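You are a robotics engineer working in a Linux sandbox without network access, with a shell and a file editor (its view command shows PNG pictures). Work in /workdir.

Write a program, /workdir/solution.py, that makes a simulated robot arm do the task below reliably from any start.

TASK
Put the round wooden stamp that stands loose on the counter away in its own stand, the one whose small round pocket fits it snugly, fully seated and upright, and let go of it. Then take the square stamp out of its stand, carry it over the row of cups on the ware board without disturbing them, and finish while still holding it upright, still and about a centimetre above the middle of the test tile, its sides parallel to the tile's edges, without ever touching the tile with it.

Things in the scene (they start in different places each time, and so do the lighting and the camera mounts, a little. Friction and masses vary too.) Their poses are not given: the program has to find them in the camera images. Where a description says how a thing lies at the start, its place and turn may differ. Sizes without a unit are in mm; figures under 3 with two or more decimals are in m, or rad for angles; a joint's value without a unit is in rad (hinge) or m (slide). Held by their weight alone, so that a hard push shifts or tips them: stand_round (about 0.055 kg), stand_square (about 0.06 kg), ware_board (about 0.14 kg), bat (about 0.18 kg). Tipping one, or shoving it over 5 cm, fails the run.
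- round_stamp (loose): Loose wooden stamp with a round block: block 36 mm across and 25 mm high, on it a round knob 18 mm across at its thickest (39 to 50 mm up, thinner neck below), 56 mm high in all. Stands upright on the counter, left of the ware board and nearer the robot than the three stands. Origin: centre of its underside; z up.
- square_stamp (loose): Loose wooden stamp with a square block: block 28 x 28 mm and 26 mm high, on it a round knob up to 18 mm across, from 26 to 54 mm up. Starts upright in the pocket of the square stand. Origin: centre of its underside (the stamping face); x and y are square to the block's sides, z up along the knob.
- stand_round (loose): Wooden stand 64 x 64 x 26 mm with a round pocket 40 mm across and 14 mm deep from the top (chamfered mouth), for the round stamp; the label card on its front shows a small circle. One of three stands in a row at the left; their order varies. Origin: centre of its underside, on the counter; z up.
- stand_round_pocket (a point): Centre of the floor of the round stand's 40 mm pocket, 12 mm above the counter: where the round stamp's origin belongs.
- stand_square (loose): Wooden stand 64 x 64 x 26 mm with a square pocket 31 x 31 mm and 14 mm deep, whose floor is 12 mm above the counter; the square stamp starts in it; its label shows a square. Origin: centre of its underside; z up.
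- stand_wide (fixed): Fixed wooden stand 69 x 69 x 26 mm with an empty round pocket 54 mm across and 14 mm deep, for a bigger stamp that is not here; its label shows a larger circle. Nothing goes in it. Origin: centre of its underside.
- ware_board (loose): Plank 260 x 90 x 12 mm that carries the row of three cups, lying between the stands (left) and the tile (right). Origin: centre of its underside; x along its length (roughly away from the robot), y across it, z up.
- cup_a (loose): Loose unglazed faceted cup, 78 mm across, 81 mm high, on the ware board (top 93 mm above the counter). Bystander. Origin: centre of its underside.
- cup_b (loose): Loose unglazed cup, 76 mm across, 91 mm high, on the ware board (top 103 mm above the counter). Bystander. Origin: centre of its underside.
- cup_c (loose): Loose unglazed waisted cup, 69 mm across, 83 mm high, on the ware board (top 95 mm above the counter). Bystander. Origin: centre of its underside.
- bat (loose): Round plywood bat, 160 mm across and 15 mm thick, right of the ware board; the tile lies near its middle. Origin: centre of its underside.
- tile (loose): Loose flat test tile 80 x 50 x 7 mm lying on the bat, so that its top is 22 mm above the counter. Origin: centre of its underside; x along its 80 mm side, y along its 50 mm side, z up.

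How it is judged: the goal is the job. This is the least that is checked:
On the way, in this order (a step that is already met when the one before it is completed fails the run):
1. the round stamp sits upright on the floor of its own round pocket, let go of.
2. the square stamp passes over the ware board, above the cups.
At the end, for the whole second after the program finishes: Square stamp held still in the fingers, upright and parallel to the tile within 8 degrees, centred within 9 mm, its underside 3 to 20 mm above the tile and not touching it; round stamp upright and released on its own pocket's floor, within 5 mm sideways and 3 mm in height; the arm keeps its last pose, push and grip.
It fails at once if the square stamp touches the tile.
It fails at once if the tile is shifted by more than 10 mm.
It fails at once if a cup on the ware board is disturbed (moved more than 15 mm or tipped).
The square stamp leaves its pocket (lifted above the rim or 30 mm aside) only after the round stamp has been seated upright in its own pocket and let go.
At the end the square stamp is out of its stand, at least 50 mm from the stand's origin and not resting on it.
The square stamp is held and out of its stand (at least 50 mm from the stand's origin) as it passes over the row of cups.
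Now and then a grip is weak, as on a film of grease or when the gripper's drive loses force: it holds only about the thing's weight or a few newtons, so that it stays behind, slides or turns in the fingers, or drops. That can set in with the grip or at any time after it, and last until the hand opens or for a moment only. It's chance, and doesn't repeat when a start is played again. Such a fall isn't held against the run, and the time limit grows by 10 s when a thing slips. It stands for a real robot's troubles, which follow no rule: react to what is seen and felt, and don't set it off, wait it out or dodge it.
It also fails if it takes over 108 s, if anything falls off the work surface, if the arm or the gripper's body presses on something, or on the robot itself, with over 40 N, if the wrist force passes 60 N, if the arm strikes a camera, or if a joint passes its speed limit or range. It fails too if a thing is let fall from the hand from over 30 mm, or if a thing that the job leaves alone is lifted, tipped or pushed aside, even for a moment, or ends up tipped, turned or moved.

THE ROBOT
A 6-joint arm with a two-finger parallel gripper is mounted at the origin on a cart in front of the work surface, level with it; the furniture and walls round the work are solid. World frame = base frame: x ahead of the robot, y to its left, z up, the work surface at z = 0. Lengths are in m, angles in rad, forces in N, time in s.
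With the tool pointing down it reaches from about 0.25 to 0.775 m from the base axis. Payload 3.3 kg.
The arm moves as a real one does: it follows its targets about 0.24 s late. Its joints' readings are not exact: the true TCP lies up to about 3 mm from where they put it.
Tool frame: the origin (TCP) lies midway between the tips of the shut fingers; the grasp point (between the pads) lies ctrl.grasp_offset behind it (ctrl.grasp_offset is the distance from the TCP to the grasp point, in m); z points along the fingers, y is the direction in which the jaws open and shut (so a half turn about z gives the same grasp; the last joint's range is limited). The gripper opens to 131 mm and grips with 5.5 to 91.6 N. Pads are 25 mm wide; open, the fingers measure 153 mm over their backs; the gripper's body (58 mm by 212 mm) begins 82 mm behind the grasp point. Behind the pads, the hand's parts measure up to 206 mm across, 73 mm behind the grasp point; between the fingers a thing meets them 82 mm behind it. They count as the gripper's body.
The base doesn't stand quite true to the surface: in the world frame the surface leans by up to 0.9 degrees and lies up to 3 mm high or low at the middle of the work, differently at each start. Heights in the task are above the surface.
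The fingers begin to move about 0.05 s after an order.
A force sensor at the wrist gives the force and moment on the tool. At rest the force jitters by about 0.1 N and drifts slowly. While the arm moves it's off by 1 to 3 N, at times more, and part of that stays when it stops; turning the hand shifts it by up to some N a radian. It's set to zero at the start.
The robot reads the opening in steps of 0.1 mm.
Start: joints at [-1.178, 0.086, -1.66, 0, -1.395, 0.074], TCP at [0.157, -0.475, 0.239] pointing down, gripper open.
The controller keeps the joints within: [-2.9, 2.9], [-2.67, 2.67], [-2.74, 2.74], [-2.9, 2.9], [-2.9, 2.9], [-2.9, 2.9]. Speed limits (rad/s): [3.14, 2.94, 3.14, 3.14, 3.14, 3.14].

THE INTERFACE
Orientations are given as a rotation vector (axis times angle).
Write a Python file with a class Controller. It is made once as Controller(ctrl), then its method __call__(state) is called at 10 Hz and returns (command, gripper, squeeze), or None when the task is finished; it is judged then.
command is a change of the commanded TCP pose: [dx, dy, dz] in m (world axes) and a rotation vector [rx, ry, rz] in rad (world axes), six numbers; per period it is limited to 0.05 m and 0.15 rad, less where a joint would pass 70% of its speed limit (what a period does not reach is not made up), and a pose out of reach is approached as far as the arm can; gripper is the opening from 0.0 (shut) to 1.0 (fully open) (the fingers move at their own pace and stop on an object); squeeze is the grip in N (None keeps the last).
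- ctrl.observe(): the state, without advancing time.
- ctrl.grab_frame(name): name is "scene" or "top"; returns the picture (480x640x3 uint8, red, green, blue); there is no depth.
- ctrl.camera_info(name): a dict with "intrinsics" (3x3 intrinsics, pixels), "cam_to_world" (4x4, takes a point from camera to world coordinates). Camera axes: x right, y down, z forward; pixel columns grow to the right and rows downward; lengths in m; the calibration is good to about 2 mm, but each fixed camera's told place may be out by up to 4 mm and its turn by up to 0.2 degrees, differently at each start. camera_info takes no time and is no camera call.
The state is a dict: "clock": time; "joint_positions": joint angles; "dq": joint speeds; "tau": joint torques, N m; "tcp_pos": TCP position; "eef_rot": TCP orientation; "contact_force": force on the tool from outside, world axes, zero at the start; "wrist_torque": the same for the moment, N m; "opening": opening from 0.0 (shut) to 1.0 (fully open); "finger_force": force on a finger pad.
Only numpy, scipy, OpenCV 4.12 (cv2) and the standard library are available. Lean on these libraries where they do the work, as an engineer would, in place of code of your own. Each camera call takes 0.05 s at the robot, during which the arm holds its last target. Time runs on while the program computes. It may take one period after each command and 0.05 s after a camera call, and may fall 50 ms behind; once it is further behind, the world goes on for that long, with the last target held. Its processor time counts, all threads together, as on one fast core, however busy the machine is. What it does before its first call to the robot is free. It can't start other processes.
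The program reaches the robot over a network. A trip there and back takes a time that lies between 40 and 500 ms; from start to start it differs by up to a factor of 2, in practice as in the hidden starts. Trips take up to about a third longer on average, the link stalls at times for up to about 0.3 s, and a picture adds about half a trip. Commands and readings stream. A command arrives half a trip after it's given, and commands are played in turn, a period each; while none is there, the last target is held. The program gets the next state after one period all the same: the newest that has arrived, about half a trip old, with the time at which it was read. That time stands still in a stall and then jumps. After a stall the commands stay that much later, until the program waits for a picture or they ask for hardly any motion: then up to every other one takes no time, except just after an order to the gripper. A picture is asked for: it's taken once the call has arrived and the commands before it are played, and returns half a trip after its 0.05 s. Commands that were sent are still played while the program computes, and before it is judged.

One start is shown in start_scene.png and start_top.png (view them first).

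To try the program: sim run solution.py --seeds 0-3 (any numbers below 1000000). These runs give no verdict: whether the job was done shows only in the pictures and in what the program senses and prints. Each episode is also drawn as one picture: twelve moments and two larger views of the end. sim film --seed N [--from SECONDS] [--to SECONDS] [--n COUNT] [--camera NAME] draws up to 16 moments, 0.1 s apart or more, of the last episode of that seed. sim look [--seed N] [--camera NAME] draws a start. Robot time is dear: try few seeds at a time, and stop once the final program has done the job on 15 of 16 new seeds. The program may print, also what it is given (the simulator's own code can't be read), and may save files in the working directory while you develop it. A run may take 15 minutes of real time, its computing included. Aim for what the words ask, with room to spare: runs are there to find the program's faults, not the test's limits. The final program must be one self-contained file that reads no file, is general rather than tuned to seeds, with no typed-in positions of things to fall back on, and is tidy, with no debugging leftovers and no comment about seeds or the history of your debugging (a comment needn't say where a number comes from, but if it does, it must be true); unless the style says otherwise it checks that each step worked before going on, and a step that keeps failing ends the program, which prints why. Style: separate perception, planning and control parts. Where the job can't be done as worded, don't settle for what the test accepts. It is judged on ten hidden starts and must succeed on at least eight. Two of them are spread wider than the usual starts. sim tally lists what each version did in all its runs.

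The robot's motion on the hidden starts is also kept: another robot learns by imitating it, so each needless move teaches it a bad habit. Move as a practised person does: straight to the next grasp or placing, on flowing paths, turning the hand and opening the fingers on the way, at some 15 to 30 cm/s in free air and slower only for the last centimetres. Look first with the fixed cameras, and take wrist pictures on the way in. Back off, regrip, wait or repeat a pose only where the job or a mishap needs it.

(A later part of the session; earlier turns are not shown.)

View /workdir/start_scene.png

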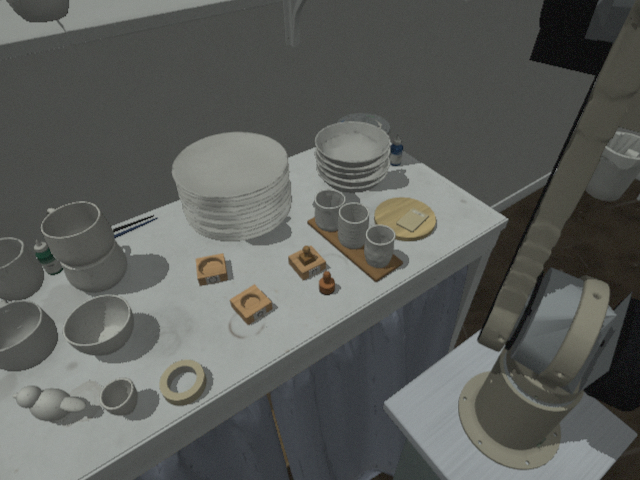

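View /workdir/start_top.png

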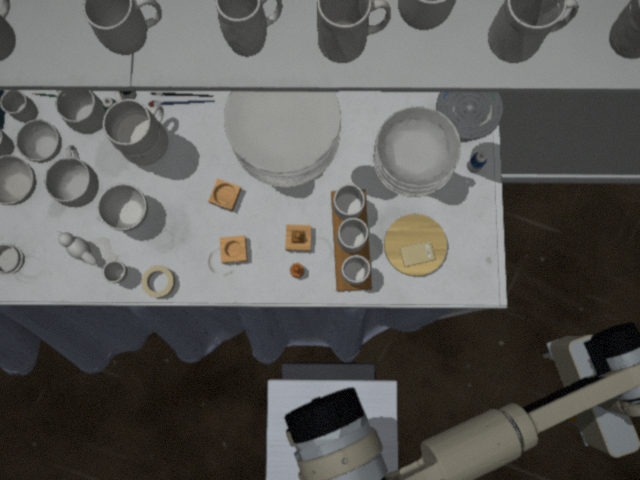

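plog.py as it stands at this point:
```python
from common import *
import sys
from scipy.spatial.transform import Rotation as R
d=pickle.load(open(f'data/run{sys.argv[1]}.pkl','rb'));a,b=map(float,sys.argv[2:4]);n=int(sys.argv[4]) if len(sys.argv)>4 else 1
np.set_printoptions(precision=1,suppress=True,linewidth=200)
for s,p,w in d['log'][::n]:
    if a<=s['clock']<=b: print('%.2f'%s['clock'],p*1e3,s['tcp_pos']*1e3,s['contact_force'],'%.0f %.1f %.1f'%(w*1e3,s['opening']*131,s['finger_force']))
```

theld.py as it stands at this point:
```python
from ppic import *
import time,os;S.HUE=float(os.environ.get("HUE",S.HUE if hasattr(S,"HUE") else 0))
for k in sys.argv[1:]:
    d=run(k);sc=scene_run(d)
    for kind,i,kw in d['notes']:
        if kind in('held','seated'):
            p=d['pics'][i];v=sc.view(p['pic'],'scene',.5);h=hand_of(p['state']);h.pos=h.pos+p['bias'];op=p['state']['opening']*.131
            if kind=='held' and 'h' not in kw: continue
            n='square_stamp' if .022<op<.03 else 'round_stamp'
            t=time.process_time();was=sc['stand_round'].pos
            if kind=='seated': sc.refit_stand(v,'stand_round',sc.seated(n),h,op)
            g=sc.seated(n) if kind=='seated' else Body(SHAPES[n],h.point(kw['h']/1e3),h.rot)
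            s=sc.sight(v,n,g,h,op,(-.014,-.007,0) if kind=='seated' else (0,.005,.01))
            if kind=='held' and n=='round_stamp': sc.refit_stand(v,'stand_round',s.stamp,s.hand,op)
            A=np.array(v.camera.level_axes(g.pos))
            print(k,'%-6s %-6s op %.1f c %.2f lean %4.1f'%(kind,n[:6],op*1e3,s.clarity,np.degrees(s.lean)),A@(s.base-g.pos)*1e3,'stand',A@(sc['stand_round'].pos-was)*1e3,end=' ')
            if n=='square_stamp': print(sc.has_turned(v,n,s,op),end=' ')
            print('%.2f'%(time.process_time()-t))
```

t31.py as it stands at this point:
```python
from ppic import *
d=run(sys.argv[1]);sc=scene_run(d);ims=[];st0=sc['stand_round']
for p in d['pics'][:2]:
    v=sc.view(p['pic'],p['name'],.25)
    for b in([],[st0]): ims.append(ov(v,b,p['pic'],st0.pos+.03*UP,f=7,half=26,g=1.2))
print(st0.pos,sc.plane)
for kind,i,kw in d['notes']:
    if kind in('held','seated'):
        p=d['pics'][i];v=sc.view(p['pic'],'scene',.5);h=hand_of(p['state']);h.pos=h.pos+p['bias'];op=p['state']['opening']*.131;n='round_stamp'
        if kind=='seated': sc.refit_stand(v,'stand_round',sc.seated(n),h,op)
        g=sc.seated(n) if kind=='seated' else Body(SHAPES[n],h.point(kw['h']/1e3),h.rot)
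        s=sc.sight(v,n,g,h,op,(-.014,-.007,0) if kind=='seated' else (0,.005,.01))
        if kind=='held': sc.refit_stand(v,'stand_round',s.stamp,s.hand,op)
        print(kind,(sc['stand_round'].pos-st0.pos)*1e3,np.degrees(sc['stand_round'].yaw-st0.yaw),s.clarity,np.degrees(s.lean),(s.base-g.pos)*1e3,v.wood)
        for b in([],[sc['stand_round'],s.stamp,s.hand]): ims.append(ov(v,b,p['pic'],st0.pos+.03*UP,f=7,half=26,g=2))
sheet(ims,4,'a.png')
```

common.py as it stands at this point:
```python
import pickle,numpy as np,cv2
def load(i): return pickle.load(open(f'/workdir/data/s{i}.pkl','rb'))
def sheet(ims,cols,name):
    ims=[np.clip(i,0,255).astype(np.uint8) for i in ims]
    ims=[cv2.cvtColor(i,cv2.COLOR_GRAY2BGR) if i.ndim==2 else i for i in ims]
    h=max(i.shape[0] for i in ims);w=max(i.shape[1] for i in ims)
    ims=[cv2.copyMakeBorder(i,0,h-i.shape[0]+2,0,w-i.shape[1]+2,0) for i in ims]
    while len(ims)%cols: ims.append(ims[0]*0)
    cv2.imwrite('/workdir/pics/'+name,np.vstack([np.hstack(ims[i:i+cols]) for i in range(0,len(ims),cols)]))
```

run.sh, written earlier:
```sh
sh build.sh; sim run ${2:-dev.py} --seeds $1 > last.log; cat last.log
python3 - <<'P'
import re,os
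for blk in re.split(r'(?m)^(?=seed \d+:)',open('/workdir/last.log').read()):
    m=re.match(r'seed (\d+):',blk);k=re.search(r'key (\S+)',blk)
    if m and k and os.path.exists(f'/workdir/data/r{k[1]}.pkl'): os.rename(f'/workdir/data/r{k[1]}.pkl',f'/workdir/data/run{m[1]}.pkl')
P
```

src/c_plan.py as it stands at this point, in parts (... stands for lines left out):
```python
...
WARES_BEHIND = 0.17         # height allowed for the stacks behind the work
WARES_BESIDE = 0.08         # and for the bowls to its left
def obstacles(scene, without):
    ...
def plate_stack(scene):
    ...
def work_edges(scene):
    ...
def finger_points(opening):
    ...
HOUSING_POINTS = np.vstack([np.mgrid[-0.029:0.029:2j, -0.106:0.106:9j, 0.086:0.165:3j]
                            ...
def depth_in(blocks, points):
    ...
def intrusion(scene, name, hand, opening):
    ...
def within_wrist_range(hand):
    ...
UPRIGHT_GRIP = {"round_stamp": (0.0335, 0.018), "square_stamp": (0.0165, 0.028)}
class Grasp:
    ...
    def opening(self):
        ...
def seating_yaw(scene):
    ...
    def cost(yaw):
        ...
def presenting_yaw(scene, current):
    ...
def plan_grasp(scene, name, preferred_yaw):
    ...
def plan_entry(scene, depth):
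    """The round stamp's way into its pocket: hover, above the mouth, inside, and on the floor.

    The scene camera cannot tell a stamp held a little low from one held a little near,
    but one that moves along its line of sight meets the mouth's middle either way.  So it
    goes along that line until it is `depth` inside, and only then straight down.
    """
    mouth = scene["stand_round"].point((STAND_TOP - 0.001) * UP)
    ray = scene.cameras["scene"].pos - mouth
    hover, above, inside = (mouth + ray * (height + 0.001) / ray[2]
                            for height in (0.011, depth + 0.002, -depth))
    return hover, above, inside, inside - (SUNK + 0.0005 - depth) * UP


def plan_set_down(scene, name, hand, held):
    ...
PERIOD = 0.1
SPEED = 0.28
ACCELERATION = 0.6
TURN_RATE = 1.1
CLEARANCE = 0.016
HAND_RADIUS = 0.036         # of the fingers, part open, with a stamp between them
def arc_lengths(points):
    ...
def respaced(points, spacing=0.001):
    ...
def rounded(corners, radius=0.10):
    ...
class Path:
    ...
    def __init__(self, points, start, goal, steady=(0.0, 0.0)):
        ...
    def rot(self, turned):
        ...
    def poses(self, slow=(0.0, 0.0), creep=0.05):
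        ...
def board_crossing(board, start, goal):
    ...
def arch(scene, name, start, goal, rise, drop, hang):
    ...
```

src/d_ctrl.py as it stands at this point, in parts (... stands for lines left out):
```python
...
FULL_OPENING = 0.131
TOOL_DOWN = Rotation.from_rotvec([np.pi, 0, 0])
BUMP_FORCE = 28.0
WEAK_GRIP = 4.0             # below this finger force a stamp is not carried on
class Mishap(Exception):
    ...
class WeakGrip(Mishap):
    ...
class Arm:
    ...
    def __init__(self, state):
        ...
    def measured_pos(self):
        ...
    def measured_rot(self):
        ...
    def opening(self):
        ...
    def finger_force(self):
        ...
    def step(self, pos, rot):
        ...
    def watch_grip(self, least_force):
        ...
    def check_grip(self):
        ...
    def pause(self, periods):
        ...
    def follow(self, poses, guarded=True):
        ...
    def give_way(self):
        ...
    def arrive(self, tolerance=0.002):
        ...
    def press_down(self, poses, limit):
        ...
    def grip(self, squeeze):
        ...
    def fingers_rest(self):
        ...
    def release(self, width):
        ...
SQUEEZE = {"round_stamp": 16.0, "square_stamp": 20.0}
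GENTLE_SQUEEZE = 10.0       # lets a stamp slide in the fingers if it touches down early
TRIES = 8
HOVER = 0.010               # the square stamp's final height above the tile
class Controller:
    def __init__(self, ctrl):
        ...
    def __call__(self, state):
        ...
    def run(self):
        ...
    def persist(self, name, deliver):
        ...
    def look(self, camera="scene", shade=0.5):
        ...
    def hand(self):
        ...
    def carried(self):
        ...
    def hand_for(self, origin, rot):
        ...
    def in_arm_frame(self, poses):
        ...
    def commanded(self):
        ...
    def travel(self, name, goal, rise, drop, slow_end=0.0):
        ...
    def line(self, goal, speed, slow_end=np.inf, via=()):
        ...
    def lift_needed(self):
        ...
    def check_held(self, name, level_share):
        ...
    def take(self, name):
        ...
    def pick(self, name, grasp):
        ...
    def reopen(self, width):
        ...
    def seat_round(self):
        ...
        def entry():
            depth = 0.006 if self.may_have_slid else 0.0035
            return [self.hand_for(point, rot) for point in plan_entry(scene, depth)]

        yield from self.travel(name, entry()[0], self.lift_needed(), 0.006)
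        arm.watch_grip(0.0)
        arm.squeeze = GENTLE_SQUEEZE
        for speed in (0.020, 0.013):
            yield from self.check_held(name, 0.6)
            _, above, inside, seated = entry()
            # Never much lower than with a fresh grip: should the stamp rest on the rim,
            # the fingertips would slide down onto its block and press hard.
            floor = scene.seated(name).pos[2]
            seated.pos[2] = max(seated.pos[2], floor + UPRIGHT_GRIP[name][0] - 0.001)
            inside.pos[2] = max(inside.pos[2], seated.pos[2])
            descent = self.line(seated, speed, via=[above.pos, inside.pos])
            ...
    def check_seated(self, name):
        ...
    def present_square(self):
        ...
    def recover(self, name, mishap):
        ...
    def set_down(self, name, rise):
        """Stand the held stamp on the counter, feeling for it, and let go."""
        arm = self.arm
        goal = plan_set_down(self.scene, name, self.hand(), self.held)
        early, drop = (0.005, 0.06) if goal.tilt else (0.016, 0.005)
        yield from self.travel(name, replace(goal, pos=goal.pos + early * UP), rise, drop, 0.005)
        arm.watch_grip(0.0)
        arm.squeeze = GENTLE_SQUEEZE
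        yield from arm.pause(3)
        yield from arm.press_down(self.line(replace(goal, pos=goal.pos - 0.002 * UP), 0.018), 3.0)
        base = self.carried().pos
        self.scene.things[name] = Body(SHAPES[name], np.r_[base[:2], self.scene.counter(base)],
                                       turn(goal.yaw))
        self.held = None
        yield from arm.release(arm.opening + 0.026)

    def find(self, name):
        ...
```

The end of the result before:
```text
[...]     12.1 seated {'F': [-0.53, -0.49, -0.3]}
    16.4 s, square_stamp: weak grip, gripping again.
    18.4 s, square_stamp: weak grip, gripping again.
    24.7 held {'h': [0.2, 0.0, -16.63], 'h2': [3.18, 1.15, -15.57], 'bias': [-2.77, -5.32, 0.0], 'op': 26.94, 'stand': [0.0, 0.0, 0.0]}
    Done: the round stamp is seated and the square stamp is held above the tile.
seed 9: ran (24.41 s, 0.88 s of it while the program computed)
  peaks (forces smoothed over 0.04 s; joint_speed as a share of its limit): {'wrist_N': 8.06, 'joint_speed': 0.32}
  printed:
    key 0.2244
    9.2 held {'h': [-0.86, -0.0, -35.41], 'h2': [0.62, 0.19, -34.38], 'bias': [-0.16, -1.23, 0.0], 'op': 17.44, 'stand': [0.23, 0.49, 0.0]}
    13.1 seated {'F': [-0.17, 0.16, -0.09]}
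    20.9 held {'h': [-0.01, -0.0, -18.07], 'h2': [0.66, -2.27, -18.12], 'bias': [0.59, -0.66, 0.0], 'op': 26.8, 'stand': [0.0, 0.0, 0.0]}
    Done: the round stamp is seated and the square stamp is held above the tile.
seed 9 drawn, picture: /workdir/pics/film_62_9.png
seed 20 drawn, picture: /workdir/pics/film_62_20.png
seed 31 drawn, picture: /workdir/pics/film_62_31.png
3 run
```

```bash
cd /workdir && export OPENBLAS_NUM_THREADS=1; python3 plog.py 31 8 11 1; echo; python3 plog.py 20 8.5 11.5 1; echo;  python3 plog.py 9 9.3 12.5 1; python3 theld.py 31 20 9; sed -i 's/g=2))/g=1.6))/' t31.py; for k in 31 20 9; do python3 t31.py $k; cp pics/a.png pics/t$k.png; done; python3 - <<'E'
from common import *
sheet([cv2.imread(f'pics/t{k}.png')[366:732] for k in(31,20,9)],1,'a.png')
E
```

View /workdir/pics/a.png

```text
8.15 [602.7 340.5  70.9] [600.5 340.1  73.4] [-0.5  0.1 -0.4] 0 17.4 10.0
8.24 [604.2 340.6  69.6] [600.6 340.1  73.3] [-0.4  0.2 -0.6] 0 17.4 10.0
8.35 [605.7 340.7  68.3] [600.6 340.1  73.2] [-0.5  0.1 -0.7] 0 17.4 10.0
8.45 [607.1 340.7  67.1] [600.6 340.2  73.2] [-0.5  0.1 -0.5] 0 17.4 10.0
8.55 [608.5 340.6  65.7] [600.9 340.3  72.9] [-0.9  0.2 -0.6] 0 17.4 10.0
8.64 [609.9 340.5  64.4] [601.7 340.3  72.4] [-0.6 -0.2 -0.4] 0 17.4 10.0
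8.74 [611.3 340.3  63. ] [602.9 340.3  71.3] [-0.8 -0.2 -0.6] 0 17.4 10.0
8.85 [612.7 340.1  61.7] [604.3 340.3  69.9] [-0.6  0.2 -0.5] 0 17.4 10.0
8.89 [614.1 339.9  60.3] [604.9 340.4  69.4] [-0.6  0.3 -0.3] 0 17.4 10.0
8.89 [615.4 339.7  59. ] [604.9 340.4  69.4] [-0.6  0.3 -0.3] 0 17.4 10.0
9.15 [616.4 339.6  57.3] [608.6 340.3  66.1] [-0.8 -0.1 -0.8] 0 17.4 10.0
9.25 [616.7 339.6  55.4] [609.9 340.2  64.9] [-0.2  0.2 -0.7] 0 17.4 10.0
9.35 [616.7 339.6  53.5] [610.7 340.   63.9] [-0.2 -0.1 -0.5] 0 17.4 10.0
9.45 [616.7 339.6  51.6] [611.3 340.   63.5] [-0.5  0.  -0.5] 0 17.4 10.0
9.55 [616.7 339.6  49.6] [612.3 339.9  62.8] [-0.6 -0.1 -0.1] 0 17.4 10.0
9.65 [616.7 339.6  47.8] [613.5 339.8  61.5] [-1.   0.3 -0.3] 0 17.4 10.0
9.75 [616.7 339.6  46.8] [614.8 339.6  60.1] [-0.9  0.  -0.8] 0 17.4 10.0
9.85 [616.7 339.6  46.8] [615.8 339.4  58.4] [-0.2  0.1 -0.5] 0 17.4 10.0
9.95 [616.7 339.6  46.8] [616.3 339.3  56.7] [-0.7 -0.2 -0.6] 0 17.4 10.0
10.04 [616.7 339.6  46.8] [616.7 339.4  55.2] [-0.5  0.4 -0.5] 0 17.4 10.0
10.14 [616.7 339.6  46.8] [617.3 339.7  53.8] [-0.9 -0.  -0.1] 0 17.4 10.0
10.25 [616.7 339.6  46.8] [617.9 340.1  52.3] [-0.9  0.5 -0.5] 0 17.4 10.0
10.35 [616.7 339.6  46.8] [618.4 340.4  51.1] [-0.9  0.2 -0.2] 0 17.4 10.0
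10.45 [618.7 340.6  50.6] [618.7 340.6  50.6] [-1.8  1.3  8.8] 0 17.4 10.0
10.54 [618.7 340.6  50.6] [618.8 340.6  50.5] [-2.5  1.2  9.9] 40 17.4 10.0
10.65 [618.7 340.6  50.6] [618.8 340.7  50.5] [-2.8  1.5 10.4] 40 17.4 10.0
10.75 [618.7 340.6  50.6] [618.9 340.7  50.5] [-2.8  1.5 10.5] 40 17.4 10.0
10.85 [618.7 340.6  53.3] [618.9 340.7  50.5] [-3.   1.5 10.7] 54 17.4 10.0

8.68 [492.6 259.4  68.3] [491.4 258.5  71.3] [-0.6 -0.6 -0.5] 0 17.9 10.0
8.78 [493.4 259.8  66.6] [491.4 258.5  71.3] [-0.7 -0.6 -0.6] 0 17.9 10.0
8.88 [494.3 260.1  64.9] [491.4 258.5  71.3] [-0.7 -0.5 -0.5] 0 17.9 10.0
8.97 [495.4 260.2  63.3] [491.4 258.5  71.3] [-0.6 -0.5 -0.6] 0 17.9 10.0
9.07 [496.6 259.8  61.8] [491.4 258.5  71.3] [-0.6 -0.5 -0.6] 0 17.9 10.0
9.18 [497.8 259.4  60.4] [491.4 258.6  71.2] [-0.8 -0.5 -0.6] 0 17.9 10.0
9.28 [499.1 259.   58.9] [491.6 258.7  70.9] [-0.6 -0.4 -0.5] 0 17.9 10.0
9.36 [500.3 258.6  57.5] [492.  258.9  70.3] [-0.5 -0.5 -0.2] 0 17.9 10.0
9.47 [501.6 258.2  56.1] [492.6 259.3  68.8] [-0.6 -0.7 -0.2] 0 17.9 10.0
9.57 [502.5 257.9  54.4] [493.3 259.7  67.1] [-0.7 -0.7 -0.3] 0 17.9 10.0
9.67 [502.7 257.8  52.5] [494.  260.2  65.6] [-0.9 -0.6 -0.3] 0 17.9 10.0
9.78 [502.7 257.8  50.5] [494.9 260.7  63.9] [-0.8 -0.5 -0.1] 0 17.9 10.0
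9.88 [502.7 257.8  48.6] [495.7 261.1  62.4] [-0.7 -0.8 -0.7] 0 17.9 10.0
9.97 [502.7 257.8  46.6] [496.9 260.7  61.1] [-0.7 -0.2 -0.5] 0 17.9 10.0
10.07 [502.7 257.8  44.7] [498.5 259.8  59.6] [-0.7 -0.4 -0.8] 0 17.9 10.0
10.17 [502.7 257.8  43.8] [499.9 259.   58.2] [-1.1 -0.4 -0.8] 0 17.9 10.0
10.28 [502.7 257.8  43.8] [501.3 258.2  56.6] [-0.3 -0.6 -0.4] 0 17.9 10.0
10.38 [502.7 257.8  43.8] [502.1 257.8  54.9] [-0.3 -1.1 -0. ] 0 17.9 10.0
10.47 [502.7 257.8  43.8] [502.6 257.7  53.3] [-0.7 -1.  -0.3] 0 17.9 10.0
10.57 [502.7 257.8  43.8] [503.3 257.9  51.7] [-0.8 -0.7 -0. ] 0 17.9 10.0
10.68 [502.7 257.8  43.8] [503.9 258.2  50.2] [-1.  -0.6 -0.5] 0 17.9 10.0
10.77 [502.7 257.8  43.8] [504.5 258.6  48.9] [-0.7 -0.6 -0. ] 0 17.9 10.0
10.88 [502.7 257.8  43.8] [504.5 258.6  47.2] [-0.8 -0.6 -0.1] 0 17.9 10.0
10.97 [503.9 258.2  45.8] [503.9 258.2  45.8] [-0.3  0.9  4.2] 0 17.9 10.0
11.07 [503.9 258.2  45.8] [504.1 258.3  45.7] [-0.3  0.5  4.9] 40 17.9 10.0
11.17 [503.9 258.2  45.8] [504.1 258.3  45.6] [-0.4  1.1  7.1] 40 17.9 10.0
11.28 [503.9 258.2  45.8] [504.2 258.4  45.6] [-0.4  0.9  7.2] 40 17.9 10.0
11.36 [503.9 258.2  48.6] [504.2 258.4  45.6] [-0.4  0.8  7.1] 54 17.9 10.0

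9.56 [584.2 391.7  67.6] [582.2 391.7  70.5] [-0.2  0.2 -0.4] 0 17.4 10.0
9.67 [585.3 392.   66. ] [582.3 391.7  70.5] [-0.2  0.2 -0.5] 0 17.4 10.0
9.77 [586.3 392.2  64.4] [582.5 391.4  70.5] [-0.3  0.3 -0.3] 0 17.4 10.0
9.87 [587.5 392.3  62.8] [582.7 391.2  70.5] [-0.2  0.1 -0.1] 0 17.4 10.0
9.96 [588.8 392.1  61.4] [582.7 391.1  70.4] [-0.2  0.3 -0.4] 0 17.4 10.0
10.06 [590.1 391.9  60. ] [582.8 391.1  70.4] [-0.4  0.3 -0.4] 0 17.4 10.0
10.17 [591.5 391.8  58.6] [583.  391.1  70.3] [-0.6  0.3 -0.2] 0 17.4 10.0
10.27 [592.8 391.6  57.2] [583.5 391.3  69.6] [-0.3  0.3 -0.4] 0 17.4 10.0
10.36 [594.1 391.4  55.8] [584.2 391.5  68.4] [-0.1  0.4 -0.7] 0 17.4 10.0
10.46 [595.1 391.3  54.1] [585.1 391.7  66.8] [-0.3  0.4 -0.5] 0 17.4 10.0
10.56 [595.4 391.3  52.2] [586.1 391.8  65.2] [-0.4  0.8 -0.7] 0 17.4 10.0
10.66 [595.4 391.3  50.2] [587.2 391.9  63.7] [-0.1  0.1 -1.1] 0 17.4 10.0
10.76 [595.4 391.3  48.3] [588.5 391.8  62.3] [-0.5  0.  -0.3] 0 17.4 10.0
10.86 [595.4 391.3  46.3] [589.8 391.7  60.9] [0.  0.1 0.2] 0 17.4 10.0
10.96 [595.4 391.3  44.5] [591.1 391.6  59.5] [-0.   0.4 -0.1] 0 17.4 10.0
11.06 [595.4 391.3  43.5] [592.4 391.4  58.1] [-0.6  0.6 -0.7] 0 17.4 10.0
11.17 [595.4 391.3  43.5] [593.8 391.2  56.5] [-0.4  0.2 -0.1] 0 17.4 10.0
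11.26 [595.4 391.3  43.5] [594.6 391.1  55. ] [ 0.3  0.2 -0.5] 0 17.4 10.0
11.35 [595.4 391.3  43.5] [595.  391.1  53.3] [-0.5  0.2 -0.8] 0 17.4 10.0
11.46 [595.4 391.3  43.5] [595.6 391.2  51.6] [ 0.1  0.  -0.1] 0 17.4 10.0
11.57 [595.4 391.3  43.5] [596.1 391.6  50.1] [-0.9 -0.3 -0.3] 0 17.4 10.0
11.67 [595.4 391.3  43.5] [596.6 391.9  48.7] [-1.1 -0.1 -0.9] 0 17.4 10.0
11.77 [595.4 391.3  43.5] [597.  392.2  47.4] [-0.2  0.2 -0.4] 0 17.4 10.0
11.87 [595.4 391.3  43.5] [596.5 391.8  45.8] [-0.5  0.1  0.1] 0 17.4 10.0
11.97 [595.4 391.3  43.5] [596.  391.4  44.8] [-0.4  0.3  0.5] 40 17.4 10.0
12.07 [595.4 391.3  43.5] [596.  391.5  44.7] [-0.3  0.6  2. ] 40 17.4 10.0
12.16 [595.4 391.3  43.5] [596.  391.5  44.7] [-0.3  1.2  3.4] 40 17.4 10.0
12.27 [595.4 391.3  46.4] [596.  391.4  44.7] [-0.   1.7  5.1] 54 17.4 10.0
31 held   round_ op 17.4 c 2.16 lean  1.2 [-0.81  1.02] stand [0.48 1.73] 0.40
31 seated round_ op 40.0 c 1.89 lean  0.0 [0.17 3.29] stand [1.83 5.4 ] 0.45
31 held   square op 26.9 c 2.44 lean  0.0 [1.92 6.28] stand [0. 0.] False 0.35
20 held   round_ op 17.9 c 2.14 lean  5.1 [-2.75  3.54] stand [-0.1  -0.03] 0.45
20 seated round_ op 40.0 c 1.93 lean  0.0 [1.94 1.39] stand [1.55 0.86] 0.53
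20 held   square op 26.9 c 2.12 lean  0.0 [1.24 2.86] stand [0. 0.] False 0.36
9 held   round_ op 17.4 c 2.52 lean  0.1 [-1.05  2.46] stand [0.52 0.17] 0.43
9 seated round_ op 40.0 c 2.51 lean  0.0 [0.47 2.14] stand [0.9  1.04] 0.40
9 held   square op 26.8 c 2.52 lean  0.0 [-1.42 -0.11] stand [0. 0.] False 0.33
[0.61 0.34 0.  ] [ 0.  0. -0.]
held [1.77 0.24 0.  ] -0.1975444910331847 2.1555395138707034 1.2404492591771796 [ 0.9  -0.94  0.  ] 0.20710348
seated [7.37 1.34 0.  ] -0.14553733053876639 1.8908449850239966 0.0 [ 3.29 -0.26 -0.  ] 0.20775563
held [7.25 1.26 0.  ] -0.23538525002674338 2.139125893049126 0.5974093537486024 [ 5.1  -5.18 -0.  ] 0.187182
[ 0.5   0.26 -0.  ] [ 0.   -0.01 -0.  ]
held [-0.06 -0.09  0.  ] -0.1335599781086116 2.141955011124612 5.063502529760654 [ 2.48 -3.74  0.  ] 0.2135818
seated [1.24 1.12 0.  ] -0.5776922276267352 1.926138626982148 0.0 [ 1.93  1.41 -0.  ] 0.21299511
held [2.17 0.97 0.  ] -0.21907374714816405 1.9937343610256175 0.19224127379700587 [-1.08 -0.41  0.  ] 0.20601542
[ 0.59  0.39 -0.  ] [-0.01 -0.01  0.  ]
held [0.23 0.49 0.  ] -0.19756565462660358 2.5224117638095116 0.1390565286137547 [ 2.3  -1.36 -0.  ] 0.24285384
seated [1.38 1.25 0.  ] -7.440852291025161e-05 2.514673270851161 0.0 [2.18 0.19 0.  ] 0.25247085
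held [1.64 1.13 0.  ] 0.21630004127429164 2.0708323255308865 1.6772393162730224 [-2.36  4.95  0.  ] 0.23948129
```

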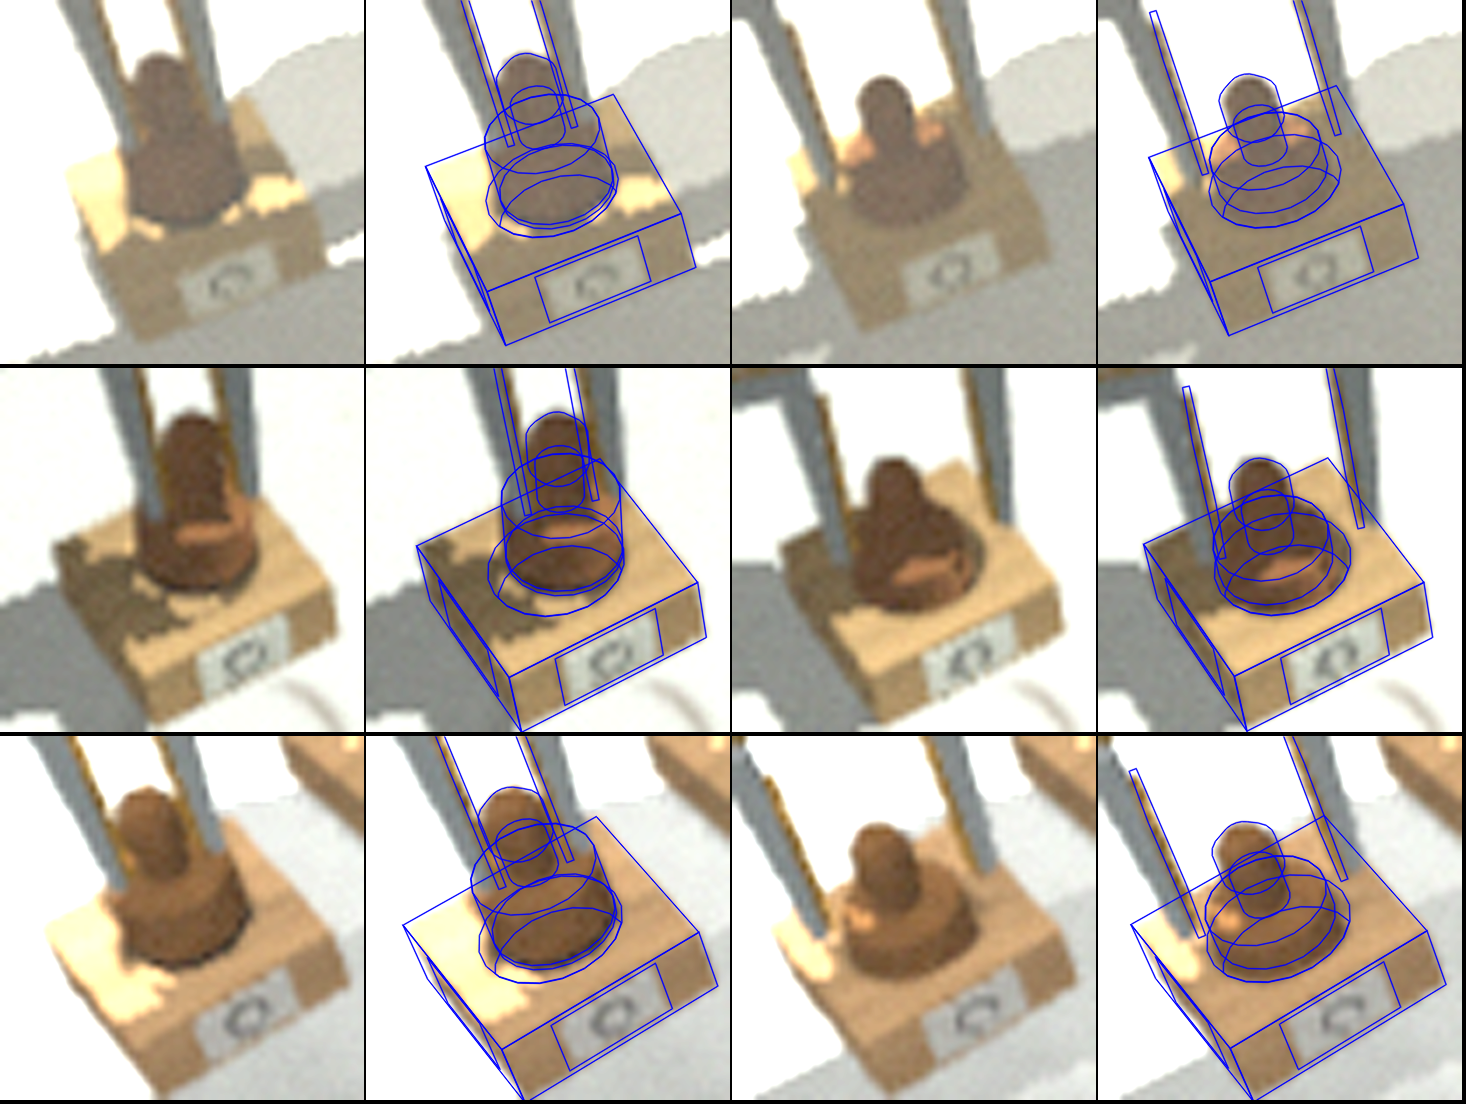

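```bash
cd /workdir && python3 - <<'E'
p='src/c_plan.py';s=open(p).read()
s=s.replace("    return hover, above, inside, inside - (SUNK + 0.0005 - depth) * UP\n",'    return hover, above, inside, scene.seated("round_stamp").pos - 0.0005 * UP\n').replace("and only then straight down.","and only then down to the floor.")
open(p,'w').write(s)
E
cat > src/w_rim.py <<'E'


_Job=Controller
class Controller(_Job):
    """Development only: spoils the first aim at the pocket, fakes a weak grip past the cups."""
    def check_held(self,name,share):
        yield from super().check_held(name,share)
        if not getattr(self,'spoilt',0):
            self.spoilt=1; c=self.scene.cameras['scene']; ac,al=c.level_axes(self.scene['stand_round'].pos)
            self.bias=self.bias+.005*(ac if self.scene['stand_round'].pos[1]>.3 else al); print('spoilt')
    def __call__(self,st):
        if self.held is not None and .025<st['opening']*.131<.03 and st['tcp_pos'][1]<self.scene.board.pos[1]+.10 and not getattr(self,'faked',0):
            self.faked=1; st=dict(st,finger_force=3.)
        return super().__call__(st)
E
sh run.sh 32,22 rim.py
```

```text
seed 32: ran (54.75 s, 1.84 s of it while the program computed)
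  peaks (forces smoothed over 0.04 s; joint_speed as a share of its limit): {'wrist_N': 21.8, 'joint_speed': 0.46}
  printed:
    key 0.2185
    spoilt
    8.6 held {'h': [-0.4, -0.0, -35.18], 'h2': [0.11, -0.32, -34.86], 'bias': [4.67, -1.86, 0.0], 'op': 17.44, 'stand': [-0.23, -0.23, 0.0]}
    10.6 s, round_stamp: caught on the rim.
    12.2 held {'h': [0.11, -0.32, -34.86], 'h2': [0.11, -0.32, -34.86], 'bias': [4.67, -1.86, 0.0], 'op': 17.73, 'stand': [0.0, 0.0, 0.0]}
    12.2 s, round_stamp: the stamp has turned in the fingers.
    30.9 held {'h': [-0.38, 0.0, -34.74], 'h2': [0.05, 0.41, -34.47], 'bias': [4.44, -2.31, 0.0], 'op': 17.44, 'stand': [-6.49, 2.0, 0.0]}
    34.2 seated {'F': [0.35, -0.02, 0.03]}
    40.1 s, square_stamp: the grip went weak (3.0 N).
    51.5 held {'h': [-0.47, -0.0, -17.7], 'h2': [0.27, 2.98, -18.31], 'bias': [3.03, -3.51, 0.0], 'op': 26.94, 'stand': [0.0, 0.0, 0.0]}
    Done: the round stamp is seated and the square stamp is held above the tile.
seed 22: ran (63.82 s, 3.29 s of it while the program computed)
  peaks (forces smoothed over 0.04 s; joint_speed as a share of its limit): {'wrist_N': 19.27, 'joint_speed': 0.4}
  printed:
    key 0.2490
    spoilt
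    8.4 held {'h': [-0.77, -0.0, -35.24], 'h2': [1.37, 2.59, -33.72], 'bias': [0.04, 0.42, 0.0], 'op': 17.58, 'stand': [-0.21, -0.5, 0.0]}
    10.3 s, round_stamp: caught on the rim.
    11.7 held {'h': [1.37, 2.59, -33.72], 'h2': [1.37, 2.59, -33.72], 'bias': [0.04, 0.42, 0.0], 'op': 17.58, 'stand': [0.0, 0.0, 0.0]}
    11.7 s, round_stamp: the stamp has turned in the fingers.
    20.9 held {'h': [-0.31, -0.0, -34.58], 'h2': [-0.43, 2.76, -34.67], 'bias': [-0.36, -3.28, 0.0], 'op': 17.58, 'stand': [-4.04, -6.9, 0.0]}
    24.6 seated {'F': [-0.08, -0.06, 0.09]}
    24.6 s, round_stamp: the stamp is not seated.
    41.6 held {'h': [0.32, -0.0, -35.21], 'h2': [1.12, -0.33, -34.63], 'bias': [-0.38, -3.47, 0.0], 'op': 17.44, 'stand': [-1.39, -1.34, 0.0]}
    45.0 seated {'F': [0.13, -0.07, 0.31]}
    49.5 s, square_stamp: the grip went weak (3.0 N).
    60.7 held {'h': [-0.34, -0.0, -17.76], 'h2': [0.25, 2.43, -18.64], 'bias': [-1.92, -4.87, 0.0], 'op': 27.51, 'stand': [0.0, 0.0, 0.0]}
    Done: the round stamp is seated and the square stamp is held above the tile.
seed 22 drawn, picture: /workdir/pics/film_64_22.png
seed 32 drawn, picture: /workdir/pics/film_64_32.png
2 run
```

```bash
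cd /workdir && export OPENBLAS_NUM_THREADS=1; sed 's/run(31)/run(22)/; /^c=sc/,$d' t31b.py > t22.py; python3 t22.py; python3 theld.py 22; python3 plog.py 22 21 25 1;  python3 plog.py 32 39 50 4
```

View /workdir/pics/a.png

```text
22 held   round_ op 17.6 c 2.62 lean  3.7 [-1.99  3.55] stand [-0.52 -0.15] 0.28
22 held   round_ op 17.6 c 1.77 lean  3.9 [-9.69  2.08] stand [-7.39 -3.3 ] 0.26
22 held   round_ op 17.6 c 2.69 lean  4.3 [-0.96 -0.05] stand [0.07 0.02] 0.20
22 seated round_ op 40.0 c 2.04 lean  0.0 [ 0.28 18.53] stand [-1.9  -7.34] 0.21
22 held   round_ op 17.4 c 2.28 lean  0.7 [-0.54  1.35] stand [-1.48 -1.21] 0.26
22 seated round_ op 40.0 c 2.39 lean  0.0 [-1.13 -0.5 ] stand [-0.17 -1.39] 0.21
22 held   square op 27.5 c 2.84 lean  0.0 [ 0.3  -1.93] stand [0. 0.] False 0.18
21.45 [556.8 396.3  66.8] [556.3 398.3  69.2] [ 0.1 -0.2 -0.2] 0 17.6 10.0
21.55 [557.1 394.8  65.6] [556.3 398.3  69.1] [ 0.1 -0.2 -0.4] 0 17.6 10.0
21.65 [557.5 393.3  64.3] [556.3 398.3  69.1] [ 0.2 -0.3 -0.3] 0 17.6 10.0
21.75 [558.2 392.2  62.9] [556.3 398.3  69.1] [ 0.1 -0.3 -0.2] 0 17.6 10.0
21.85 [559.4 391.8  61.4] [556.5 398.4  69.1] [-0.1 -0.3 -0.3] 0 17.6 10.0
21.94 [560.7 391.7  60. ] [557.1 398.2  69.1] [ 0.5 -0.2 -0.6] 0 17.6 10.0
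22.05 [562.1 391.5  58.5] [558.3 397.8  69.1] [ 0.2  0.1 -0.1] 0 17.6 10.0
22.15 [563.4 391.4  57.1] [558.7 396.6  68. ] [0.1 0.2 0.1] 0 17.6 10.0
22.25 [564.7 391.2  55.6] [558.2 394.6  66. ] [-0.3 -0.2 -1. ] 0 17.6 10.0
22.35 [565.6 391.1  53.9] [558.5 393.2  64.7] [-0.1 -0.6 -0.3] 0 17.6 10.0
22.45 [565.5 391.1  51.9] [559.3 392.4  63.3] [-0.2  0.  -0.5] 0 17.6 10.0
22.54 [565.1 391.2  50. ] [559.7 391.5  61.1] [-0.4 -0.6 -0.3] 0 17.6 10.0
22.64 [564.7 391.2  48. ] [559.9 390.4  58.4] [-0.   0.2 -0.7] 0 17.6 10.0
22.75 [564.3 391.3  46.1] [561.3 390.2  56.8] [ 0.2 -0.6  2.5] 0 17.6 10.0
22.85 [563.9 391.3  44.2] [563.2 390.5  56.2] [-0.4 -1.1  3.4] 0 17.6 10.0
22.95 [563.7 391.3  43.3] [565.  390.9  55.2] [ 0.8 -0.   5.6] 0 17.4 10.0
23.05 [563.7 391.3  43.3] [565.9 391.3  54. ] [1.6 0.1 5.3] 0 17.4 10.0
23.15 [563.7 391.3  43.3] [566.7 391.7  52.9] [2.3 0.3 6.8] 0 17.4 10.0
23.25 [563.7 391.3  43.3] [567.7 392.2  52.1] [ 3.1 -0.3  8.2] 0 17.4 10.0
23.35 [563.7 391.3  43.3] [568.6 392.7  51.4] [ 3.7 -1.1  9. ] 0 17.4 10.0
23.45 [563.7 391.3  43.3] [569.5 393.   50.6] [ 5.2 -1.1 11.4] 0 17.4 10.0
23.55 [563.7 391.3  43.3] [569.2 392.8  49.3] [ 3.2 -0.1  8. ] 0 17.4 10.0
23.65 [568.7 392.4  48.1] [568.7 392.4  48.1] [2.2 0.3 6. ] 0 17.4 10.0
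23.75 [568.7 392.4  48.1] [568.4 392.2  47.5] [2.6 0.  5.5] 40 17.4 10.0
23.85 [568.7 392.4  48.1] [568.4 392.2  47.4] [2.6 0.1 5.5] 40 17.4 10.0
23.95 [568.7 392.4  48.1] [568.3 392.2  47.3] [ 2.7 -0.1  5.5] 40 17.4 10.0
24.05 [568.7 392.4  50.6] [568.3 392.2  47.3] [ 2.6 -0.1  5.6] 40 17.4 10.0
24.77 [568.7 392.4  57.9] [568.8 392.2  48.4] [-0.1 -0.2  0.2] 40 40.0 0.0
24.88 [568.7 392.4  70.2] [568.7 392.2  48.5] [ 0.1 -0.1  0.3] 40 40.0 0.0
24.98 [568.7 392.4  86.1] [568.7 392.2  48.5] [ 0.2 -0.2  0.2] 40 40.0 0.0
39.22 [517.3 113.5 164.7] [539.  316.8 164.6] [0.5 1.6 0.4] 0 26.9 20.0
39.62 [506.2   4.  164.7] [527.4 207.4 168.9] [-0.   0.9 -1.4] 0 26.9 20.0
40.01 [ 495.2 -105.5  164.7] [517.3 100.  169. ] [ 0.4  0.5 -0.7] 0 26.8 20.0
40.42 [487.6 -63.4 161.6] [506.6 -14.1 168.9] [-0.1 -0.1 -0.2] 0 26.8 20.0
40.82 [469.9  34.4 157.9] [497.5 -92.6 168.2] [ 0.8 -1.2  0.1] 0 26.8 20.0
41.22 [460.8  85.1  92.7] [484.8 -44.9 161.5] [-0.2  0.1  0.8] 0 26.8 20.0
41.62 [460.4  87.1  37. ] [469.7  45.1 153. ] [1. 0. 0.] 0 26.8 20.0
42.02 [460.4  87.1  34.4] [463.   84.2  83.3] [ 0.7  0.3 -0.2] 0 26.8 20.0
42.42 [460.4  87.1  28.8] [461.   86.9  39.1] [-0.  -0.1 -1. ] 0 26.9 10.0
42.82 [460.4  87.1  22. ] [460.8  87.2  34.4] [ 0.4  0.1 -0.3] 0 26.9 10.0
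43.21 [460.4  87.1  16.4] [460.4  87.1  28.1] [ 0.1 -0.1  0.1] 0 26.9 10.0
43.62 [460.4  87.1  16.4] [460.4  87.1  21.2] [ 0.2 -0.2 -0. ] 0 26.9 10.0
44.01 [460.5  87.2  18.8] [460.6  87.2  18.4] [-5.   0.9 20. ] 53 26.9 10.0
44.42 [460.5  87.2  43.2] [460.9  87.3  18.1] [-0.2 -0.4 -0.7] 53 33.5 0.0
44.82 [460.5  87.2  85.3] [460.1  87.1  18. ] [ 0.3 -0.  -0.8] 53 52.9 0.0
45.21 [460.5  87.2  85.3] [460.2  87.   55.2] [-0.  -0.   0.3] 54 52.9 0.0
46.42 [459.6  87.1  74.7] [460.5  87.   85.7] [ 0.2 -0.1  0.1] 54 54.0 0.0
46.83 [455.8  86.6  24.2] [460.5  87.1  85.8] [ 0.2  0.  -0.2] 54 54.0 0.0
47.23 [455.2  86.5  16.8] [460.5  87.1  62.9] [-0.4  0.5 -0.1] 54 54.0 0.0
47.62 [455.2  86.5  16.8] [455.6  85.8  22.5] [ 0.2 -0.4  0.6] 0 54.0 0.0
48.02 [455.2  86.5  16.8] [455.6  86.1  18. ] [-0.4 -1.4  5.8] 0 26.9 20.0
48.43 [455.2  86.5  38.3] [455.7  86.3  18.1] [-0.7 -1.6  5.9] 0 26.9 20.0
48.83 [456.1  77.3 123.8] [455.5  86.2  18.2] [ 0.1  0.1 -0.8] 0 26.9 20.0
49.23 [463.2   1.9 158.9] [454.5  86.1  54.1] [-0.6 -0.4  0.3] 0 26.9 20.0
49.62 [ 473.3 -105.   158.9] [458.3  67.9 136.3] [ 0.4  0.1 -0.6] 0 26.9 20.0
```

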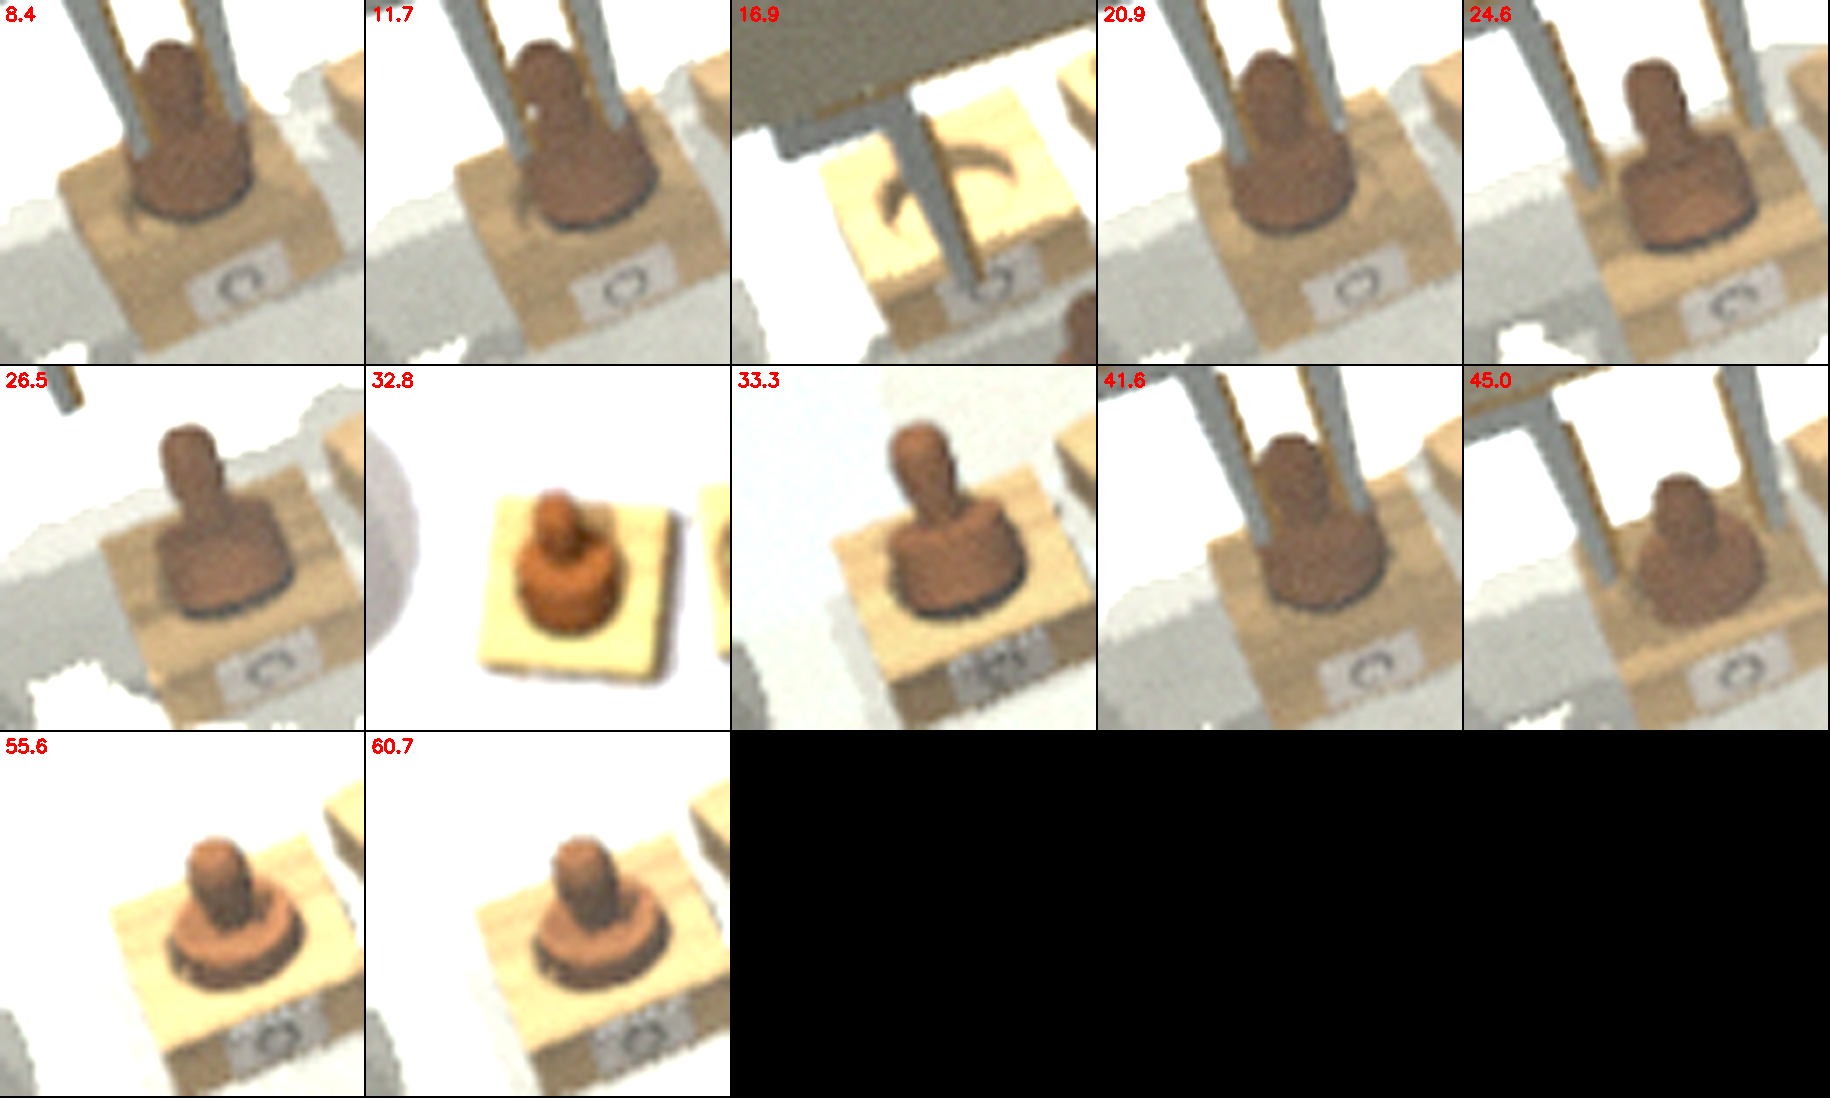

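```bash
cd /workdir && python3 - <<'E'
p='src/c_plan.py';s=open(p).read()
s=s.replace("(0.011, depth + 0.002, -depth)","(0.012, 0.010, -depth)")
s=s.replace("hover, above the mouth, inside, and on the floor.","to hover, to line up, inside, and on the floor.").replace("hover, above, inside","hover, lined_up, inside")
open(p,'w').write(s)
p='src/d_ctrl.py';s=open(p).read()
s=s.replace("_, above, inside, seated = entry()","_, lined_up, inside, seated = entry()").replace("via=[above.pos, inside.pos]","via=[lined_up.pos, inside.pos]")
s=s.replace("goal = plan_set_down(self.scene, name, self.hand(), self.held)","goal = plan_set_down(self.scene, name, self.commanded(), self.held)")
open(p,'w').write(s)
E
sed -i "s/self.bias=self.bias+.005\*.*/pass/" src/w_rim.py; sh run.sh 32 rim.py; python3 plog.py 32 8.5 11.5 2;python3 plog.py 32 17 30 4
```

```text
seed 32: ran (30.8 s, 0.54 s of it while the program computed)
  peaks (forces smoothed over 0.04 s; joint_speed as a share of its limit): {'wrist_N': 7.61, 'joint_speed': 0.42}
  printed:
    key 0.2185
    8.7 held {'h': [-0.4, -0.0, -35.18], 'h2': [-0.06, -0.61, -34.97], 'bias': [0.21, 0.4, 0.0], 'op': 17.44, 'stand': [-0.21, -0.26, 0.0]}
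    12.2 seated {'F': [0.23, -0.1, 0.36]}
    18.0 s, square_stamp: the grip went weak (3.0 N).
    23.2 s, square_stamp: weak grip, gripping again.
    27.2 held {'h': [-0.59, -0.0, -16.84], 'h2': [-0.74, 1.92, -17.87], 'bias': [-0.05, 0.18, 0.0], 'op': 26.94, 'stand': [0.0, 0.0, 0.0]}
    Done: the round stamp is seated and the square stamp is held above the tile.
seed 32 drawn, picture: /workdir/pics/film_65_32.png
1 run
8.95 [550.9 111.5  71.4] [550.2 112.5  74.8] [ 0.3  0.  -0.3] 0 17.4 10.0
9.14 [553.3 110.2  68.6] [549.6 112.2  74.3] [ 0.3 -0.1 -0.2] 0 17.4 10.0
9.34 [555.8 108.9  65.9] [549.5 112.2  74.1] [ 0.2  0.1 -0.1] 0 17.4 10.0
9.54 [558.3 107.6  63.2] [549.8 111.6  72.7] [ 0.4 -0.4 -0.3] 0 17.4 10.0
9.75 [560.8 106.3  60.4] [549.9 109.9  68.6] [-0.4 -0.3 -0.2] 0 17.4 10.0
9.93 [562.7 105.3  57.3] [553.3 109.1  67.1] [-0.2  0.5 -0.1] 0 17.4 10.0
10.14 [562.2 105.5  53.5] [556.6 108.   65. ] [ 0.1  0.2 -0.2] 0 17.4 10.0
10.35 [561.4 106.   49.7] [559.4 106.7  62.3] [ 0.1 -0.2 -0.5] 0 17.4 10.0
10.55 [560.8 106.3  46.9] [561.7 105.5  59.6] [ 1.  -0.4 -0.5] 0 17.4 10.0
10.75 [560.8 106.3  46.9] [562.9 105.4  56.5] [ 0.8 -0.3 -0.3] 0 17.4 10.0
10.95 [560.8 106.3  46.9] [564.4 105.8  54.3] [0.2 0.1 0.2] 0 17.4 10.0
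11.14 [560.8 106.3  46.9] [562.3 105.3  49.8] [ 0.6 -0.3 -0.2] 0 17.4 10.0
11.35 [560.8 106.3  46.9] [561.4 105.   47.8] [ 0.3 -0.3 -0.1] 40 17.4 10.0
17.18 [518.8  83.6 164.8] [539.3 286.8 167.4] [-0.3  0.5  0.2] 0 26.9 20.0
17.59 [507.8 -25.9 164.8] [528.9 175.2 169.1] [ 1.  -1.2  0.9] 0 26.9 20.0
17.99 [ 497.4 -108.6  162.8] [518.6  65.5 169.1] [-0.1 -1.5  0.3] 0 26.9 20.0
18.39 [ 469.7 -115.4  123.9] [508.3 -44.1 169. ] [-0.5 -1.  -1.5] 0 26.9 20.0
18.77 [ 456.8 -118.6   85. ] [ 493.8 -105.5  158.2] [ 1.  -1.2  0.2] 0 26.9 20.0
19.18 [ 452.6 -119.6   38.1] [ 468.  -114.5  119. ] [ 1.  -0.3  0.1] 0 26.9 20.0
19.59 [ 452.6 -119.6   35.3] [ 457.8 -117.8   78.4] [-0.   0.3  1. ] 0 26.9 20.0
19.99 [ 452.6 -119.6   29.6] [ 453.7 -118.8   40.8] [ 0.3 -0.1 -0.5] 0 26.9 10.0
20.39 [ 452.6 -119.6   22.9] [ 453.  -119.8   35.2] [-0.  -0.5  0.1] 0 26.9 10.0
20.78 [ 452.6 -119.6   17.3] [ 452.7 -119.7   28.8] [-0.7 -0.  -0.2] 0 26.9 10.0
21.18 [ 452.6 -119.6   17.3] [ 452.7 -119.7   22.1] [-0.   0.2 -0.4] 0 26.9 10.0
21.58 [ 452.6 -119.6   17.3] [ 452.6 -119.7   17.9] [ 0.   0.2 -0. ] 53 26.9 10.0
21.98 [ 452.5 -119.3   17.7] [ 452.7 -119.7   17.7] [-0.2 -0.1  0.1] 54 32.0 0.0
22.38 [ 452.5 -119.3   17.7] [ 452.7 -119.9   17.7] [-0.1 -0.  -0. ] 0 53.9 0.0
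22.79 [ 452.5 -119.3   17.7] [ 452.3 -119.8   17.5] [-0.1 -0.   0.8] 0 26.9 20.0
23.18 [ 452.5 -119.3   17.7] [ 452.3 -119.8   17.5] [0.1 0.  0.1] 54 27.1 1.5
23.58 [ 452.5 -119.3   17.7] [ 452.3 -119.8   17.5] [ 0.  -0.1  0.1] 54 27.1 1.5
23.99 [ 452.5 -119.3   17.7] [ 452.6 -119.9   18. ] [ 0.1 -0.1  0.2] 0 53.9 0.0
24.39 [ 452.5 -119.3   17.7] [ 452.6 -119.9   18. ] [-0.1 -0.2  0.2] 0 47.5 0.0
24.78 [ 452.5 -119.3   25.5] [ 452.6 -119.9   18. ] [-0.2 -0.1  0.4] 0 26.9 20.0
25.19 [ 454.3 -124.4   75. ] [ 452.6 -119.9   18. ] [ 0.1 -0.1 -0.1] 0 26.9 20.0
25.59 [ 466.5 -158.7  113.1] [ 449.7 -119.4   30.5] [-0.7  0.4 -1.6] 0 26.9 20.0
25.98 [ 487.4 -217.1  106.1] [ 456.9 -127.1   84.2] [-2.1  0.3  0.2] 0 26.9 20.0
26.39 [ 488.3 -219.8   95.5] [ 472.9 -168.   116.8] [-0.1  1.  -0.6] 0 26.9 20.0
27.50 [ 488.1 -220.6   74. ] [ 488.2 -220.2   96.2] [0.4 0.1 0.1] 0 26.9 20.0
27.91 [ 487.9 -221.3   53.8] [ 488.8 -220.3   95.5] [ 0.4 -0.3  0.1] 0 26.9 20.0
28.31 [ 487.9 -221.4   51.6] [ 489.9 -221.3   80.3] [ 0.7  0.2 -0.1] 0 26.9 20.0
28.70 [ 487.9 -221.4   51.6] [ 488.1 -221.5   57.1] [ 0.7 -0.4 -0.5] 0 26.9 20.0
29.11 [ 487.9 -221.4   51.6] [ 488.1 -221.6   52.4] [ 0.3 -0.   0. ] 0 26.9 20.0
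```

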